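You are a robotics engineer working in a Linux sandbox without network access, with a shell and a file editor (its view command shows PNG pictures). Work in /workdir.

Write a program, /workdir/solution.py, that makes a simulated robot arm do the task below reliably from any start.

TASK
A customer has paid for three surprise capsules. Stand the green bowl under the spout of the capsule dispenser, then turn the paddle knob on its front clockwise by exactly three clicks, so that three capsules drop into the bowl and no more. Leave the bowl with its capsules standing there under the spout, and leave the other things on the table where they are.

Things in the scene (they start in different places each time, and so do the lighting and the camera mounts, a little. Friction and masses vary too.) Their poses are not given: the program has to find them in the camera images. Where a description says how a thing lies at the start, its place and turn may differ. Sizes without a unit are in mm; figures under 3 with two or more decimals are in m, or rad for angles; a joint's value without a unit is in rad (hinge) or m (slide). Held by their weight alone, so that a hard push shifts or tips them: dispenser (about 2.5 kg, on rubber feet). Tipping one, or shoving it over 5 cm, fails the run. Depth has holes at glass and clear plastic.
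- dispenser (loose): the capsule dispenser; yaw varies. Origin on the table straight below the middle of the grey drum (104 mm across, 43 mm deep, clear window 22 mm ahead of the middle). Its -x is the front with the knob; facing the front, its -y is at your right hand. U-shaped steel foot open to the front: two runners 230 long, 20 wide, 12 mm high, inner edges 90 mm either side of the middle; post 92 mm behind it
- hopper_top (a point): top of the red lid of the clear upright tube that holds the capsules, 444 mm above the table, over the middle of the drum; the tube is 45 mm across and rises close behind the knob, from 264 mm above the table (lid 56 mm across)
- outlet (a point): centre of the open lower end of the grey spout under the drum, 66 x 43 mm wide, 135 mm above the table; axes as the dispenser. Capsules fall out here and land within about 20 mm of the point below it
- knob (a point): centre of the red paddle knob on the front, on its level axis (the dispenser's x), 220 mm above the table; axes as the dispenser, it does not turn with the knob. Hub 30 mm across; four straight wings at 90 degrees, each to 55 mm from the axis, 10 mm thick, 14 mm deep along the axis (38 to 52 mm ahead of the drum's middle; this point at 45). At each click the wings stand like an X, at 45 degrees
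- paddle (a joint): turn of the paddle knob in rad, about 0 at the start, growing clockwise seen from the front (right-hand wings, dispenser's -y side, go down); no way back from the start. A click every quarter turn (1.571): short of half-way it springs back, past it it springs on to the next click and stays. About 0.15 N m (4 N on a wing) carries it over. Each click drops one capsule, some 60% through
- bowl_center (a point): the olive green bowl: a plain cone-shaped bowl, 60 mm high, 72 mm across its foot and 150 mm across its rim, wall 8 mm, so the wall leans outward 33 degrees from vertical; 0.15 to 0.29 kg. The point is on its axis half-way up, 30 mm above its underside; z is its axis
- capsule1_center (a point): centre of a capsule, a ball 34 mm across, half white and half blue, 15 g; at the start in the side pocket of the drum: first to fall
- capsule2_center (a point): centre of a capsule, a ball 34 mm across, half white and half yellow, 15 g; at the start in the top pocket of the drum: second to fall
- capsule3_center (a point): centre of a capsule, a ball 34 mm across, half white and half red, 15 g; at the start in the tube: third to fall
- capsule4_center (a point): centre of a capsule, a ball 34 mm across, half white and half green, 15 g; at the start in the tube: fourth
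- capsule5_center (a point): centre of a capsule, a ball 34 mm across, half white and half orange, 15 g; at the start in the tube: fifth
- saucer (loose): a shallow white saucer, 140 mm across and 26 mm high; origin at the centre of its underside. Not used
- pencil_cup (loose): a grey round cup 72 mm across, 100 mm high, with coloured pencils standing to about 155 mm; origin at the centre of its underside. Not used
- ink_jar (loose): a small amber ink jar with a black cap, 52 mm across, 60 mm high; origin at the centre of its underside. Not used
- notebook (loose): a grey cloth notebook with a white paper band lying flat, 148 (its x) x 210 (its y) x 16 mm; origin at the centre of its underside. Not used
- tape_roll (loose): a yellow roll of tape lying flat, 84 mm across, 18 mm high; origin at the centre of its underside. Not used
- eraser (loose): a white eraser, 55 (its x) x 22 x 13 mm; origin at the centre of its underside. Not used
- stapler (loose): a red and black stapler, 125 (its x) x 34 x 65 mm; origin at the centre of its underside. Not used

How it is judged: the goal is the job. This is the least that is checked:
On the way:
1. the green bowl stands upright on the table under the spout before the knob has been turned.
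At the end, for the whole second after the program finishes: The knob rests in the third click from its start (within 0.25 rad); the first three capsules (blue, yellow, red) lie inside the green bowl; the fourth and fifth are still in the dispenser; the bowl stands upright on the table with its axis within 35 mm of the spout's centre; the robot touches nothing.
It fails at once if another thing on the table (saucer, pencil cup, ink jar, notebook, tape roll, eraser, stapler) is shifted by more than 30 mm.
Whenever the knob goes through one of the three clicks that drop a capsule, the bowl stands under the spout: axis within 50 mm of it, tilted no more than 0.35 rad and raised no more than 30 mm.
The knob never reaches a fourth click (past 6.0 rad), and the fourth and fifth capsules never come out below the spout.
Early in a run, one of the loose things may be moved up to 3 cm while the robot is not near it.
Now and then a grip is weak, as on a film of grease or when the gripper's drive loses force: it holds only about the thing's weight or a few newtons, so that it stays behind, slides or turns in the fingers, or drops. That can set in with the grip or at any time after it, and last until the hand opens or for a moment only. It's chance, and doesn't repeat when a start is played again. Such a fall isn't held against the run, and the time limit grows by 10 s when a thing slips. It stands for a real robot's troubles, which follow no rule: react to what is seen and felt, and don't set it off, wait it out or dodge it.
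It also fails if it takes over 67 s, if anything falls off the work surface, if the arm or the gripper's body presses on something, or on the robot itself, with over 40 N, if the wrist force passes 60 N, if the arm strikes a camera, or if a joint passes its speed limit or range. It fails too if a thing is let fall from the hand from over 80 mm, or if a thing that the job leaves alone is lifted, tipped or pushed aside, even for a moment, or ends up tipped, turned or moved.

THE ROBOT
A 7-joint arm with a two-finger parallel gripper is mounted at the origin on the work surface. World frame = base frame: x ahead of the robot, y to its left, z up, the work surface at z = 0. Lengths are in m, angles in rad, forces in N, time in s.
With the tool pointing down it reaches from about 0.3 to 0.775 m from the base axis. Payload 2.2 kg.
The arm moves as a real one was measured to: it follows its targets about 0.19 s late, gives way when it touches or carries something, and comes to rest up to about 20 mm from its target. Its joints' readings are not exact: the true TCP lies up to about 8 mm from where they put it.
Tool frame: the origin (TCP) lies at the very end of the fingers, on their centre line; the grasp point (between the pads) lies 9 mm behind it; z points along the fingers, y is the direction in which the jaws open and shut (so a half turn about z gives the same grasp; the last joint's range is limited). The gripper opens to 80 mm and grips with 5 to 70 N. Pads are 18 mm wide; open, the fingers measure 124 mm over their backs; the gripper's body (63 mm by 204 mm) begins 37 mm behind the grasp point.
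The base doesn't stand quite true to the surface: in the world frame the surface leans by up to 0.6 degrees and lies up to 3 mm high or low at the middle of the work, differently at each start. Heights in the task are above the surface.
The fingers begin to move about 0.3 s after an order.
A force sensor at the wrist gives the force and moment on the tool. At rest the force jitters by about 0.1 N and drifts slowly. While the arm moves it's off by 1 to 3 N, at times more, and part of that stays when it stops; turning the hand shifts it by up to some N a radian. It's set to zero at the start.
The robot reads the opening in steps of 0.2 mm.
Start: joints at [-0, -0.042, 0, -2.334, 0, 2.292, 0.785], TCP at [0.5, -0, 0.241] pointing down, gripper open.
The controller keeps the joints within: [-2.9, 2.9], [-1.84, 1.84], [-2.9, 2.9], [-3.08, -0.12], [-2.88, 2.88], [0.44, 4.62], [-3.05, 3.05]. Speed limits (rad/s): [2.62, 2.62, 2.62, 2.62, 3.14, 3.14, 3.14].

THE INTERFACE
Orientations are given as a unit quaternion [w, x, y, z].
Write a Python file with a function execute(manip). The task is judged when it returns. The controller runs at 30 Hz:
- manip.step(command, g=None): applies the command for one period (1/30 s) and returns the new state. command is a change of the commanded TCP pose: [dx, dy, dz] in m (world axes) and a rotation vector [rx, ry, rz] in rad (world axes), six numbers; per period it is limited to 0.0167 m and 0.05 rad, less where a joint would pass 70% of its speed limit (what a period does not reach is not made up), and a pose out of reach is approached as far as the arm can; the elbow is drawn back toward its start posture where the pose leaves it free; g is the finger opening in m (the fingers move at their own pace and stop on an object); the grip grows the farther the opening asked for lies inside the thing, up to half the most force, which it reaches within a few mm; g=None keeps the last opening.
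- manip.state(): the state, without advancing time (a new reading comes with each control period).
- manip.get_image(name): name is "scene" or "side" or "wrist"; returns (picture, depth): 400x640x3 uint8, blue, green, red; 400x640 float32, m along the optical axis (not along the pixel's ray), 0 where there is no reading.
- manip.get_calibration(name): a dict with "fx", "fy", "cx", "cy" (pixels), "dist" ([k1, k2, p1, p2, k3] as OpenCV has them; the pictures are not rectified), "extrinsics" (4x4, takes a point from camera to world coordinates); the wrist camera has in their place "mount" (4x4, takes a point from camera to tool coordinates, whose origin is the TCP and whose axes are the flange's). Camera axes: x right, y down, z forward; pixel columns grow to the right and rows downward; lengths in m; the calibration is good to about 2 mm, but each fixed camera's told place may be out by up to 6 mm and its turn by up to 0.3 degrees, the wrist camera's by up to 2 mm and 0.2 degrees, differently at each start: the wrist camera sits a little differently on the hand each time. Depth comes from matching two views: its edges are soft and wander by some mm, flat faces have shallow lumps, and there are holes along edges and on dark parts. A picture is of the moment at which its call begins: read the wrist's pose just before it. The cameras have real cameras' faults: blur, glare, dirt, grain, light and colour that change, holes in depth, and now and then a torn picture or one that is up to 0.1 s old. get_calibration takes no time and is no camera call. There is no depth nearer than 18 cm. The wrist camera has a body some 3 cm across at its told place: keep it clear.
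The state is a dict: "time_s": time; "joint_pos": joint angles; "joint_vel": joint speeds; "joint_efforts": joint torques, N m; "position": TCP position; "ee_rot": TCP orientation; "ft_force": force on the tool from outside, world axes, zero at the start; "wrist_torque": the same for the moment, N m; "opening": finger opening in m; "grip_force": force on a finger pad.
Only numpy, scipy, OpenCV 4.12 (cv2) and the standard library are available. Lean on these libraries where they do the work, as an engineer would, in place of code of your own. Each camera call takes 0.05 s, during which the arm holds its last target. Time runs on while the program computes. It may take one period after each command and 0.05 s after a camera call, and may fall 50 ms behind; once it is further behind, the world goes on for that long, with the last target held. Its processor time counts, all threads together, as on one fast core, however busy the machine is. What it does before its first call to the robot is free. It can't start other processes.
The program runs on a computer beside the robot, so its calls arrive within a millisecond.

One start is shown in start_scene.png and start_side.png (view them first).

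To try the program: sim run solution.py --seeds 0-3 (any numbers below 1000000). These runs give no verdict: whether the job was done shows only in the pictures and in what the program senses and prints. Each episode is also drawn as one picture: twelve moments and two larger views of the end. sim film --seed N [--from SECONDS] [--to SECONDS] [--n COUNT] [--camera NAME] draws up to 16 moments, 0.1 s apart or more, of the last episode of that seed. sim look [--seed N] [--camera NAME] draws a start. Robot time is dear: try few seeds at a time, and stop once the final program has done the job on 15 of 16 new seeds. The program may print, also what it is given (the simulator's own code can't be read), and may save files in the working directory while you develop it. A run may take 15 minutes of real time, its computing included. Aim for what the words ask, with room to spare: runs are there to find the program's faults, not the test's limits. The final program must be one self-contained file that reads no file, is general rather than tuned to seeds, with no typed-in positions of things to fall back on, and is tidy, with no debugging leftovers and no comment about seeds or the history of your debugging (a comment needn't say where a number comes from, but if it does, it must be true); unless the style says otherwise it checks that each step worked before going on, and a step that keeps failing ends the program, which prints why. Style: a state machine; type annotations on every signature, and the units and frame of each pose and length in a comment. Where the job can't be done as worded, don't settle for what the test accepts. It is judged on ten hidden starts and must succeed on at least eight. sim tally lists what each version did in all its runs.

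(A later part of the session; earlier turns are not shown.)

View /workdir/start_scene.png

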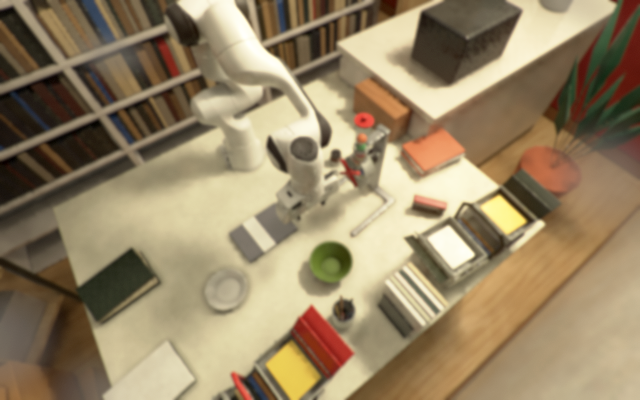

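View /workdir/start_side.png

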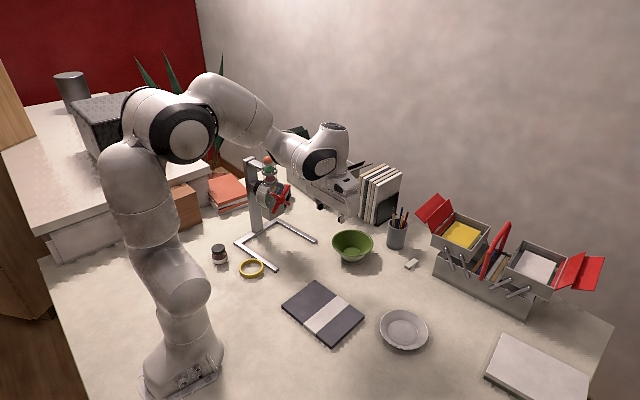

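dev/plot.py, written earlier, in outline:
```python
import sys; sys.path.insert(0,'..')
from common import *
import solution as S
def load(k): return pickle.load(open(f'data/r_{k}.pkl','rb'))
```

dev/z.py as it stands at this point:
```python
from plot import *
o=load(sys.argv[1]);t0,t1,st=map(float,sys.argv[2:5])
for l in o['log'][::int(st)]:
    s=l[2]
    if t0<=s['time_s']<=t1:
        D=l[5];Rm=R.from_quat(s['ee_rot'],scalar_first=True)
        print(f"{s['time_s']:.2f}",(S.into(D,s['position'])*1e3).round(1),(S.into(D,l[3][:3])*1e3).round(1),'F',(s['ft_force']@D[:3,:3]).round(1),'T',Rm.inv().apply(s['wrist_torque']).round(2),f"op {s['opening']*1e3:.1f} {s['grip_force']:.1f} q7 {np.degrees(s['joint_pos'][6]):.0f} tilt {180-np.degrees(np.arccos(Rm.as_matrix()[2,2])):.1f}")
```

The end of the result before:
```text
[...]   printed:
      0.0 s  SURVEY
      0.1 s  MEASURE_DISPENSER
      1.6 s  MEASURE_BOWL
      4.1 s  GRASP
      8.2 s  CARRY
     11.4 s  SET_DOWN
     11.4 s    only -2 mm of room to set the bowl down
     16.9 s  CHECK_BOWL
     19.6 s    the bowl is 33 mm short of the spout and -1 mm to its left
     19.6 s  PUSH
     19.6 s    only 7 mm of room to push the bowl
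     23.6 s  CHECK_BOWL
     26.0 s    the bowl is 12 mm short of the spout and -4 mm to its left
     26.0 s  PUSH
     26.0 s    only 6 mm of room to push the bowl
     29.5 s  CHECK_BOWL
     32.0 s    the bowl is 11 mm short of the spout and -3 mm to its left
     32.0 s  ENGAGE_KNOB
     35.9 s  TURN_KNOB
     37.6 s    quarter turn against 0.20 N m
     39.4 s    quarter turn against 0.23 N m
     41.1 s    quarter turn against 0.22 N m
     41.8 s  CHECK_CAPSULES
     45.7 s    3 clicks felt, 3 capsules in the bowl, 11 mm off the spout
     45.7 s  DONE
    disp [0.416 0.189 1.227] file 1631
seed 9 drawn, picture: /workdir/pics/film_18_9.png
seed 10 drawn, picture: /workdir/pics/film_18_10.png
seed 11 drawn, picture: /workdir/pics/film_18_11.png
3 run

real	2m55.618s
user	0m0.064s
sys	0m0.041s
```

```bash
cd /workdir/dev; cat > mp.py <<'E'
from plot import *
def mp(k):
    o=load(k);D=o['log'][-1][5]
    im=np.full((620,620,3),255,'u1')
    X=lambda P:(np.clip(310-P[:,1]*800,0,617).astype(int),np.clip(130-P[:,0]*800,0,617).astype(int))
    u,v=X(S.DISPENSER_SKIN);im[v,u]=170
    for P,s in((o['far'],3),(o['near'],1)):
        h=P[:,2];Q=S.into(S.standing(S.place_of(D)),P);u,v=X(Q);c=cv2.applyColorMap((h*1500).clip(0,255).astype('u1'),cv2.COLORMAP_TURBO)[:,0]
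        for a in range(s):
            for b in range(s): im[v+a,u+b]=c
    P=S.into(D,np.array([l[2]['position'] for l in o['log']]));cv2.polylines(im,[np.c_[X(P)].astype('i4')],False,(255,0,255))
    cv2.putText(im,str(k),(5,15),0,.5,(0,0,0))
    return im
def peaks(k):
    o=load(k);t=np.array([l[2]['time_s'] for l in o['log']]);F=np.array([l[2]['ft_force']@l[5][:3,:3] for l in o['log']]);n=np.linalg.norm(F,axis=1)
    st=[(a,b) for a,b in o['says'] if b[0]!=' ']
    for (a,b),(c,_) in zip(st,st[1:]):
        m=(t>a)&(t<=c)
        if m.any() and n[m].max()>5: i=np.flatnonzero(m)[n[m].argmax()];print(k,b,f'{t[i]:.2f}',F[i].round(1),(S.into(o['log'][i][5],o['log'][i][2]['position'])*1e3).round(0))
if __name__=='__main__':
    ims=[mp(k) for k in sys.argv[1:]];ims+=[ims[0]*0]*(-len(ims)%3)
    cv2.imwrite('../m.png',np.vstack([np.hstack(ims[i:i+3]) for i in range(0,len(ims),3)]))
    for k in sys.argv[1:]: peaks(k)
E
python3 plot.py 1631; python3 mp.py 6237 2013 1631; python3 z.py 1631 13.5 16.5 2;echo; python3 z.py 2013 16 18.2 2
```

View /workdir/m.png

View /workdir/m2.png

```text
6237 GRASP 7.33 [3.9 3.5 7.6] [-263.  139.   39.]
6237 CARRY 9.03 [ 0.2  2.4 -4.5] [-222.  138.  101.]
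6237 SET_DOWN 12.71 [-0.3  2.5  5.1] [-145.   34.   49.]
2013 GRASP 9.03 [0.  3.2 5.5] [-518. -294.   39.]
2013 SET_DOWN 17.18 [-5.8  3.  12.6] [-127.  -28.   40.]
2013 TURN_KNOB 35.01 [-0.3  3.6  4. ] [-31.   4. 218.]
1631 GRASP 8.07 [0.6 4.  7.5] [-231. -161.   41.]
1631 SET_DOWN 15.72 [-5.7  5.5 15.5] [-89.   2.  44.]
1631 TURN_KNOB 40.43 [-4.7  6.5  1.3] [-31.   2. 215.]
13.52 [-83.9   0.7  49.8] [-87.8  -0.1  51.5] F [-0.6  0.1 -1.2] T [-1.06 -0.03  0.02] op 5.9 35.0 q7 -17 tilt 32.2
13.58 [-85.    1.6  47.2] [-87.8  -0.1  51.5] F [-1.5  0.8  1.4] T [-0.68  0.01 -0.  ] op 5.9 35.0 q7 -17 tilt 31.9
13.65 [-85.9   0.9  46.4] [-87.8  -0.1  51.5] F [0.4 1.6 2.5] T [-0.   -0.39 -0.15] op 5.9 35.3 q7 -17 tilt 31.9
13.72 [-86.1   0.6  46.4] [-87.8  -0.1  51.5] F [-0.2  2.8  3.2] T [-0.07 -0.65 -0.17] op 5.9 35.3 q7 -17 tilt 31.9
13.78 [-86.1   0.7  46.3] [-87.8  -0.1  51.5] F [-0.3  2.9  3.9] T [-0.07 -0.65 -0.17] op 5.9 35.3 q7 -17 tilt 31.8
13.85 [-86.1   0.6  46.3] [-87.8  -0.1  51.5] F [0.5 2.5 3.2] T [ 0.07 -0.59 -0.16] op 5.9 35.3 q7 -17 tilt 31.8
13.92 [-86.1   0.5  46.5] [-87.8  -0.1  51.5] F [0.9 2.4 2.5] T [ 0.   -0.6  -0.17] op 5.9 35.3 q7 -17 tilt 31.7
13.98 [-86.1   0.3  46.7] [-87.8  -0.1  51.5] F [1.1 1.8 1.6] T [-0.11 -0.48 -0.14] op 5.9 35.2 q7 -17 tilt 31.7
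14.05 [-86.5  -0.2  47. ] [-87.8  -0.1  51.5] F [1.3 1.9 1.2] T [-0.23 -0.38 -0.1 ] op 5.9 35.1 q7 -17 tilt 31.7
14.12 [-87.2  -1.   47.3] [-87.8  -0.1  51.5] F [1.1 1.3 0.7] T [-0.39 -0.3  -0.09] op 5.9 35.0 q7 -17 tilt 31.6
14.18 [-88.3  -2.   47.5] [-87.8  -0.1  51.5] F [0.7 0.9 0.3] T [-0.5  -0.25 -0.06] op 5.9 35.0 q7 -17 tilt 31.6
14.25 [-89.6  -3.1  47.7] [-87.8  -0.1  51.5] F [0.8 0.8 0. ] T [-0.6  -0.22 -0.04] op 5.9 35.0 q7 -17 tilt 31.5
14.32 [-90.7  -4.1  48. ] [-87.8  -0.1  51.5] F [ 0.5  0.7 -0.7] T [-0.7  -0.17 -0.02] op 5.9 34.9 q7 -17 tilt 31.5
14.38 [-91.5  -4.8  48.2] [-87.8  -0.1  51.5] F [-0.1  0.6 -1. ] T [-0.8  -0.14 -0.02] op 5.9 34.9 q7 -17 tilt 31.5
14.45 [-91.7  -5.3  48.5] [-87.8  -0.1  51.5] F [-0.1  0.5 -1. ] T [-0.92 -0.11  0.  ] op 5.9 34.9 q7 -17 tilt 31.5
14.52 [-91.6  -5.4  48.7] [-87.8  -0.1  51.2] F [-0.5  0.3 -1.5] T [-1.05 -0.07  0.02] op 5.9 35.0 q7 -17 tilt 31.6
14.58 [-91.3  -5.3  48.8] [-87.8  -0.1  49.9] F [-0.6  0.  -1.4] T [-1.09 -0.04  0.02] op 5.9 35.0 q7 -17 tilt 31.7
14.65 [-90.6  -4.8  48.9] [-87.7  -0.1  47.5] F [-0.2  0.1 -1.2] T [-1.09 -0.03  0.01] op 5.9 35.0 q7 -17 tilt 31.8
14.72 [-89.7  -3.9  48.8] [-87.7  -0.1  44.8] F [ 0.1  0.  -1.3] T [-1.1  -0.03  0.02] op 5.9 35.0 q7 -17 tilt 32.0
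14.78 [-88.7  -2.5  48.6] [-87.7  -0.   42.1] F [-0.1 -0.1 -1.6] T [-1.1  -0.03  0.01] op 5.9 35.0 q7 -17 tilt 32.1
14.85 [-87.7  -1.1  48.4] [-87.6   0.   39.5] F [ 0.1  0.4 -1.3] T [-1.09 -0.03  0.01] op 5.9 35.0 q7 -17 tilt 32.3
14.92 [-87.    0.4  48. ] [-87.6   0.   36.8] F [ 0.1  0.  -1.3] T [-1.1  -0.04  0.02] op 5.9 35.0 q7 -18 tilt 32.4
14.98 [-86.5   1.5  47.6] [-87.6   0.1  34.1] F [-0.3  0.  -0.8] T [-1.03  0.03  0.02] op 5.9 35.0 q7 -18 tilt 32.5
15.05 [-86.6   2.   46.9] [-87.5   0.1  31.5] F [-1.2 -0.   0.6] T [-0.92  0.1   0.01] op 5.9 35.0 q7 -19 tilt 32.6
15.12 [-87.2   2.4  45.7] [-87.5   0.1  28.9] F [-0.7 -0.7  2.2] T [-0.59  0.31  0.  ] op 5.9 35.0 q7 -19 tilt 32.7
15.18 [-88.    2.5  44.6] [-87.5   0.1  27.1] F [-2.2  0.9  6.6] T [-0.15  0.05 -0.07] op 5.9 35.3 q7 -20 tilt 32.9
15.25 [-88.6   2.4  43.8] [-87.5   0.1  31.5] F [-4.   4.  11.9] T [ 0.28 -0.6  -0.13] op 5.9 35.5 q7 -21 tilt 33.2
15.32 [-88.8   2.2  43.7] [-87.5   0.1  31.5] F [-3.6  4.1 11.8] T [ 0.28 -0.8  -0.13] op 5.9 35.4 q7 -22 tilt 33.4
15.38 [-88.8   2.1  43.7] [-87.5   0.1  31.5] F [-4.6  5.  12.3] T [ 0.19 -0.94 -0.13] op 5.9 35.4 q7 -22 tilt 33.5
15.45 [-88.7   2.2  43.7] [-87.5   0.1  31.5] F [-5.9  5.4 13.9] T [ 0.18 -1.   -0.12] op 5.9 35.4 q7 -22 tilt 33.5
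15.52 [-88.8   2.2  43.6] [-87.5   0.1  31.5] F [-5.4  5.5 14. ] T [ 0.27 -0.97 -0.13] op 5.9 35.4 q7 -22 tilt 33.4
15.58 [-88.8   2.2  43.6] [-87.5   0.1  31.5] F [-5.1  5.2 14.4] T [ 0.34 -0.92 -0.12] op 5.9 35.5 q7 -22 tilt 33.4
15.65 [-88.8   2.2  43.6] [-87.5   0.1  31.5] F [-5.4  5.3 15.1] T [ 0.37 -0.96 -0.12] op 5.9 35.5 q7 -22 tilt 33.4
15.72 [-88.8   2.2  43.5] [-87.5   0.1  31.5] F [-5.7  5.5 15.5] T [ 0.41 -1.01 -0.13] op 5.9 35.5 q7 -22 tilt 33.4
15.78 [-88.8   2.4  43.4] [-87.5   0.1  31.5] F [-0.3 -0.2  1.1] T [-0.72 -0.04  0.02] op 7.2 0.1 q7 -22 tilt 33.4
15.85 [-88.7   3.4  42. ] [-87.5   0.1  31.5] F [-0.5  0.1  0.8] T [-0.83 -0.03  0.02] op 12.1 0.0 q7 -22 tilt 33.3
15.92 [-88.8   4.7  39.8] [-87.5   0.1  31.5] F [-0.6  0.1 -0.2] T [-0.83 -0.06  0.02] op 18.4 0.0 q7 -22 tilt 33.1
15.98 [-88.9   5.6  37.8] [-87.5   0.1  31.5] F [-0.   0.2 -0.2] T [-0.85 -0.06  0.01] op 24.7 0.0 q7 -22 tilt 33.0
16.05 [-89.    6.   36.2] [-87.5   0.1  31.5] F [-0.1  0.2 -0. ] T [-0.84 -0.04  0.02] op 27.2 0.0 q7 -22 tilt 32.9
16.12 [-89.    6.   35.2] [-87.5   0.1  31.5] F [-0.2  0.  -0.3] T [-0.83 -0.03  0.02] op 27.8 0.0 q7 -22 tilt 32.8
16.18 [-89.1   5.8  34.7] [-87.5   0.1  31.5] F [-0.1 -0.2 -0.1] T [-0.82 -0.04  0.02] op 28.0 0.0 q7 -22 tilt 32.8
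16.25 [-89.1   5.5  34.5] [-87.8   0.1  31.8] F [-0.3 -0.2 -0.3] T [-0.83 -0.    0.03] op 28.0 0.0 q7 -22 tilt 32.8
16.32 [-89.1   5.2  34.6] [-89.    0.1  33.7] F [-0.2  0.1 -0. ] T [-0.84 -0.04  0.02] op 28.0 0.0 q7 -22 tilt 32.7
16.38 [-89.1   4.6  34.7] [-91.3   0.1  37.2] F [-0.1 -0.1 -0.1] T [-0.82 -0.04  0.01] op 28.0 0.0 q7 -22 tilt 32.7
16.45 [-89.2   3.6  35. ] [-94.5   0.1  42.1] F [ 0.1  0.2 -0.2] T [-0.8  -0.03  0.01] op 28.0 0.0 q7 -22 tilt 32.7

16.04 [-118.1  -34.1   47.7] [-120.1  -32.1   51.5] F [-0.3 -0.  -2.3] T [-1.23 -0.04  0.  ] op 6.4 35.2 q7 -5 tilt 32.8
16.11 [-118.1  -34.5   48.1] [-120.1  -32.1   51.5] F [-0.3 -0.2 -2.6] T [-1.24 -0.04  0.01] op 6.4 35.2 q7 -5 tilt 32.8
16.18 [-117.9  -34.9   48.8] [-120.1  -32.1   51.5] F [-0.4  0.1 -2.6] T [-1.22 -0.02  0.01] op 6.4 35.2 q7 -5 tilt 32.8
16.24 [-117.7  -35.4   49.6] [-120.1  -32.1   51.5] F [-0.1 -0.2 -2.3] T [-1.22 -0.02 -0.01] op 6.4 35.2 q7 -5 tilt 32.8
16.31 [-117.6  -35.7   50.4] [-120.1  -32.1   51.5] F [ 0.1  0.2 -2.5] T [-1.21 -0.01  0.01] op 6.4 35.2 q7 -5 tilt 32.8
16.38 [-117.8  -35.6   51.1] [-120.1  -32.1   51.5] F [ 0.  -0.2 -2.3] T [-1.21 -0.03 -0.  ] op 6.4 35.2 q7 -5 tilt 32.8
16.44 [-118.3  -35.2   51.5] [-120.1  -32.1   51.5] F [ 0.2 -0.1 -2.2] T [-1.2  -0.04  0.  ] op 6.4 35.2 q7 -5 tilt 32.7
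16.51 [-118.9  -34.6   51.8] [-120.1  -32.1   50.7] F [ 0.2  0.  -2.5] T [-1.21 -0.04  0.01] op 6.4 35.2 q7 -5 tilt 32.7
16.57 [-119.7  -33.8   51.9] [-120.1  -32.1   48.8] F [ 0.  -0.1 -2.3] T [-1.19 -0.05 -0.  ] op 6.4 35.2 q7 -5 tilt 32.6
16.64 [-120.5  -33.1   51.7] [-120.1  -32.    46.1] F [-0.1 -0.  -1.8] T [-1.2  -0.04 -0.  ] op 6.4 35.2 q7 -5 tilt 32.5
16.71 [-121.2  -32.3   51.2] [-120.1  -32.    43.5] F [-0.   0.2 -1.9] T [-1.23 -0.05  0.01] op 6.4 35.2 q7 -5 tilt 32.5
16.77 [-121.9  -31.5   50.6] [-120.1  -32.    40.8] F [-0.   0.1 -2.1] T [-1.23 -0.04  0.01] op 6.4 35.2 q7 -6 tilt 32.5
16.84 [-122.5  -30.8   50.1] [-120.1  -32.    38.1] F [-0.2  0.1 -1.8] T [-1.22 -0.07 -0.  ] op 6.4 35.2 q7 -6 tilt 32.5
16.91 [-122.9  -30.3   49.3] [-120.1  -32.    35.5] F [-0.1 -0.1 -1.6] T [-1.22 -0.05  0.01] op 6.4 35.2 q7 -6 tilt 32.6
16.98 [-123.5  -29.6   47.8] [-120.1  -32.    32.8] F [-0.3 -0.3 -1.7] T [-1.18 -0.03  0.  ] op 6.4 35.2 q7 -7 tilt 32.6
17.04 [-124.5  -28.5   45.3] [-120.1  -32.    30.1] F [ 0.1  0.1 -2.1] T [-1.17 -0.01  0.01] op 6.4 35.2 q7 -8 tilt 32.7
17.11 [-125.8  -27.3   42. ] [-120.1  -32.    27.9] F [-2.4  0.4  1.8] T [-0.92 -0.09 -0.03] op 6.4 35.2 q7 -8 tilt 32.6
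17.18 [-126.9  -27.5   40.2] [-120.1  -32.    31.5] F [-5.8  3.  12.6] T [ 0.2  -0.71 -0.08] op 6.6 35.4 q7 -9 tilt 32.7
17.24 [-126.6  -28.    40.5] [-120.1  -32.    31.5] F [-5.4  3.4  9.4] T [-0.25 -0.96 -0.11] op 6.6 35.2 q7 -10 tilt 33.1
17.31 [-126.6  -28.    40.6] [-120.1  -32.    31.5] F [-5.7  3.4  9. ] T [-0.37 -0.98 -0.11] op 6.6 35.1 q7 -10 tilt 33.1
17.38 [-126.6  -28.    40.6] [-120.1  -32.    31.5] F [-6.   3.5  9.4] T [-0.39 -1.02 -0.1 ] op 6.6 35.2 q7 -10 tilt 33.2
17.44 [-126.6  -28.    40.6] [-120.1  -32.    31.5] F [-6.   3.4  9.3] T [-0.39 -1.01 -0.1 ] op 6.6 35.2 q7 -10 tilt 33.2
17.51 [-126.6  -28.    40.6] [-120.1  -32.    31.5] F [-5.9  3.4  9.4] T [-0.38 -1.02 -0.12] op 6.6 35.2 q7 -10 tilt 33.2
17.57 [-126.6  -28.    40.5] [-120.1  -32.    31.5] F [-5.8  3.3  9.5] T [-0.35 -1.01 -0.11] op 6.6 35.2 q7 -10 tilt 33.2
17.64 [-126.6  -28.    40.5] [-120.1  -32.    31.5] F [-5.9  3.5  9.8] T [-0.33 -1.01 -0.11] op 6.6 35.2 q7 -10 tilt 33.2
17.71 [-126.6  -28.    40.5] [-120.1  -32.    31.5] F [-6.1  3.3 10.1] T [-0.3  -1.04 -0.11] op 6.6 35.2 q7 -10 tilt 33.2
17.77 [-126.   -28.1   40.2] [-120.1  -32.    31.5] F [-0.4  0.2  0.1] T [-0.82 -0.03  0.01] op 9.9 0.0 q7 -10 tilt 33.2
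17.84 [-124.7  -28.5   39.2] [-120.1  -32.    31.5] F [ 0.3 -0.2  0. ] T [-0.81 -0.02  0.01] op 15.8 0.0 q7 -10 tilt 33.2
17.91 [-123.5  -28.8   37.9] [-120.1  -32.    31.5] F [-0.3 -0.5 -0.2] T [-0.83 -0.02 -0.  ] op 22.3 0.0 q7 -10 tilt 33.2
17.98 [-122.8  -28.9   36.5] [-120.1  -32.    31.5] F [-0.3 -0.3  0.2] T [-0.83 -0.04 -0.01] op 26.5 0.0 q7 -10 tilt 33.2
18.04 [-122.4  -29.1   35.3] [-120.1  -32.    31.5] F [-0.2 -0.1  0.1] T [-0.84 -0.03  0.01] op 27.6 0.0 q7 -10 tilt 33.2
18.11 [-122.3  -29.2   34.6] [-120.1  -32.    31.5] F [-0.3  0.2 -0.3] T [-0.83 -0.01  0.01] op 28.0 0.0 q7 -10 tilt 33.2
18.18 [-122.3  -29.4   34.2] [-120.1  -32.    31.5] F [-0.4  0.1 -0.2] T [-0.83 -0.02  0.02] op 28.0 0.0 q7 -10 tilt 33.1
```

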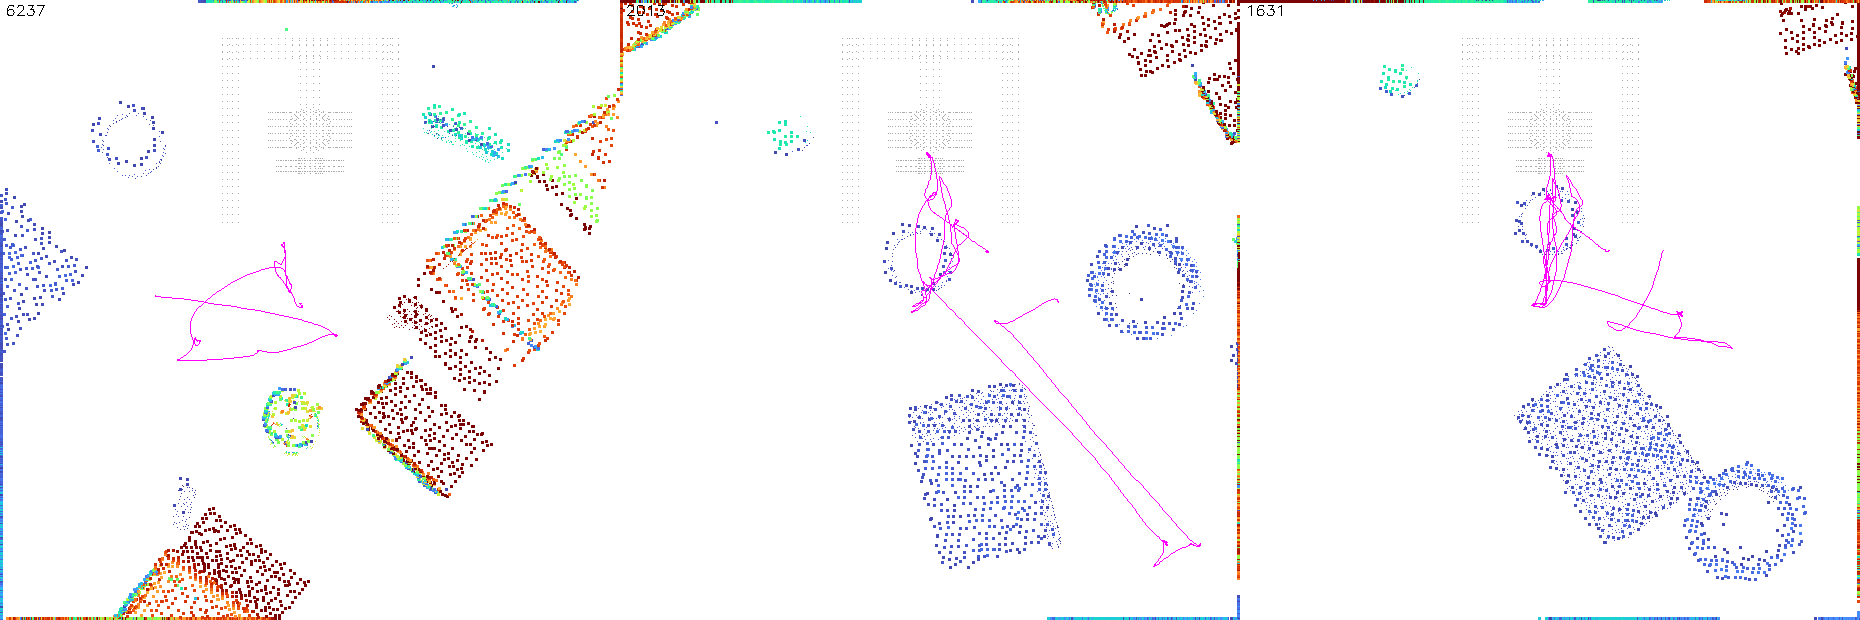

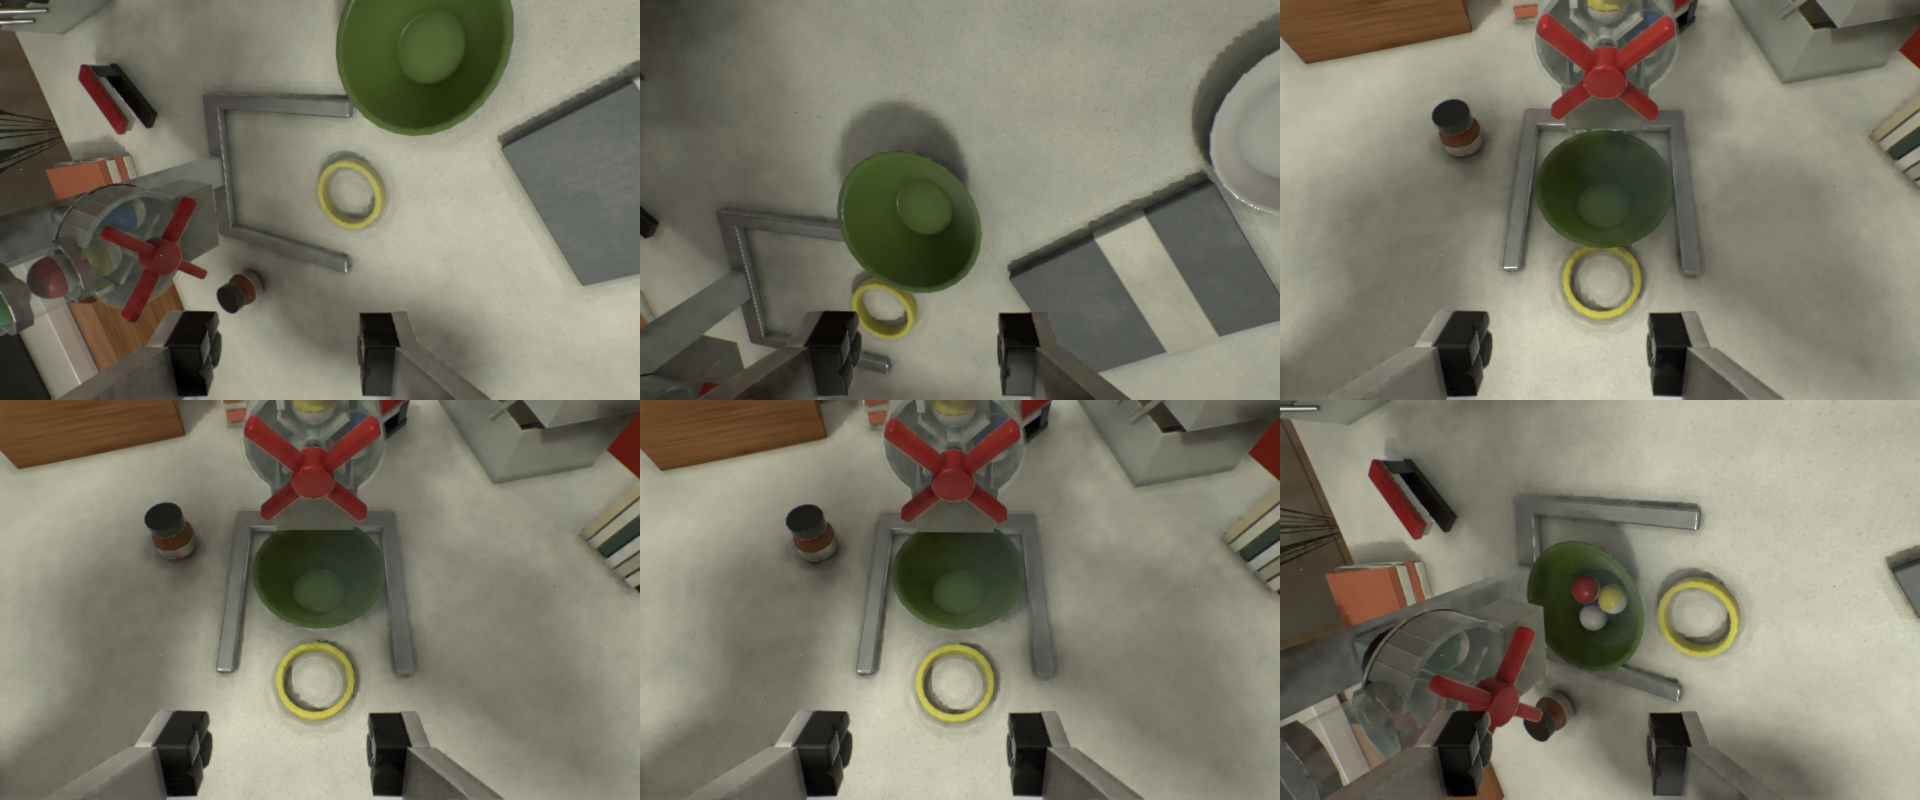

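```bash
cd /workdir/dev; cat > idf.py <<'E'
from plot import *
from scipy.signal import savgol_filter
for k in sys.argv[1:]:
    o=load(k);L=o['log']
    sent=S.chain(S.HOME_JOINTS)[7];A=[];B=[]
    q=np.array([l[2]['joint_pos'] for l in L]);v=np.array([l[2]['joint_vel'] for l in L]);a=savgol_filter(v,7,2,deriv=1,delta=1/30,axis=0)
    qc=S.HOME_JOINTS.copy();QC=[]
    for i,l in enumerate(L):
        sent=S.displaced(sent,l[0])
        for it in range(3):
            f=S.chain(qc);J=S.jacobian(f);pull=(GAIN:=.01)*(S.HOME_JOINTS-qc)
            qc=qc+pull+np.linalg.pinv(J)@(S.twist(f[7],sent)-J@pull)
        QC.append(qc)
        f=S.chain(q[i]);J=S.jacobian(f);e=S.twist(f[7],sent)
        if np.abs(v[i]).max()>.03 and np.abs(v[i]).max()<.7 and np.linalg.norm(l[2]['ft_force'])<2.5:
            w=np.array([1,1,1,.4,.4,.4])
            A.append(w[:,None]*np.hstack([J*v[i],J*np.tanh(v[i]/.01),J*a[i],J]));B.append(w*e)
    A=np.vstack(A);B=np.hstack(B);x=np.linalg.solve(A.T@A+1e-3*np.eye(28),A.T@B)
    print(k,'rms',np.std(A@x-B));print(x.reshape(4,7))
    QC=np.array(QC);print('null diff',np.abs(QC[:-6]-q[6:]).max(0))
E
python3 idf.py 1454 2013 1631 6237
cat > tape.py <<'E'
from plot import *
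from scipy.optimize import least_squares
class M:
    def __init__(s,r): s.r=r
    def state(s): return s.r[2]
    def get_image(s,n): return s.r[0]
    def get_calibration(s,n): return s.r[1]
o=load(sys.argv[1]);g=np.array([float(sys.argv[2]),float(sys.argv[3])])
for n,r in o['img']:
    if n!='wrist':continue
    v=S.Cameras(M(r)).view('wrist')
    try: pl,f=S.fit_dispenser(v.points,S.place_of(o['log'][-1][5]),.0015)
    except S.Fault: continue
    P=S.into(S.standing(pl),v.points);P=P[(np.hypot(*(P[:,:2]-g).T)<.055)&(P[:,2]>.015)&(P[:,2]<.021)&~v.green]
    if len(P)>30: print(round(r[2]['time_s'],1),pl,least_squares(lambda c:np.hypot(*(P[:,:2]-c).T)-.038,g,loss='cauchy',f_scale=.003).x*1e3)
E
python3 tape.py 1631 -.115 0; python3 tape.py 2013 -.16 0.01
```

```text
1454 rms 0.0034907267789454372
[[ 0.1478  0.1797  0.1702  0.1895  0.1787  0.1736  0.1788]
 [ 0.0045  0.0073  0.003   0.0067  0.0129  0.0159  0.0183]
 [ 0.016   0.0179  0.0169  0.0169  0.0096  0.0134  0.0126]
 [ 0.0004 -0.0203  0.0014 -0.0108  0.0063 -0.0023  0.0016]]
null diff [1.0706 0.2246 1.1195 0.1065 0.5142 0.2766 0.3357]
2013 rms 0.003630503705566957
[[ 0.1668  0.2146  0.1934  0.2103  0.1696  0.2168  0.1746]
 [ 0.0051  0.0079  0.0017  0.0075  0.0123  0.0135  0.0185]
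 [ 0.0137  0.0201  0.0139  0.0218  0.0101  0.0173  0.0125]
 [-0.0022 -0.019   0.0031 -0.0076  0.0015 -0.0033  0.0055]]
null diff [2.092  1.9263 2.3364 0.2269 2.6403 1.6864 1.632 ]
1631 rms 0.00359364559505271
[[ 0.1614  0.2171  0.1914  0.2078  0.1724  0.2136  0.183 ]
 [ 0.0055  0.0073  0.0016  0.0074  0.0122  0.0111  0.0184]
 [ 0.0175  0.0216  0.0164  0.0204  0.0099  0.0169  0.0128]
 [-0.0021 -0.0183  0.0038 -0.0076  0.0025 -0.001   0.0064]]
null diff [1.8905 1.7429 2.3104 0.1826 2.2039 1.3337 1.5119]
6237 rms 0.003752087442651295
[[ 0.1394  0.1917  0.2043  0.1993  0.1778  0.1894  0.1884]
 [ 0.0033  0.0032  0.0021  0.0028  0.0118  0.0125  0.0191]
 [ 0.0171  0.0195  0.0146  0.0188  0.0115  0.0137  0.0115]
 [-0.0069 -0.0214  0.0064 -0.0145 -0.0016 -0.0031  0.0085]]
null diff [0.0998 0.0726 0.1753 0.0941 0.1056 0.0461 0.0622]
1.6 [0.4158 0.188  1.232 ] [-118.3348   -2.3065]
4.1 [0.4179 0.1898 1.2281] [-117.8934   -3.9498]
19.6 [0.417  0.1852 1.2293] [-124.8154    0.0715]
26.0 [0.4158 0.1854 1.2365] [-125.0047    0.7662]
32.0 [0.4159 0.1852 1.2335] [-124.9093    0.5072]
45.7 [0.4157 0.1893 1.2274] [-124.9521   -2.4737]
2.0 [0.4765 0.2702 1.0171] [-170.5623   12.0145]
21.5 [0.4724 0.2668 1.0244] [-169.917    14.9433]
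28.5 [0.4723 0.2666 1.0235] [-169.8915   15.0252]
41.8 [0.4764 0.2718 1.0146] [-169.8517   10.9738]
```

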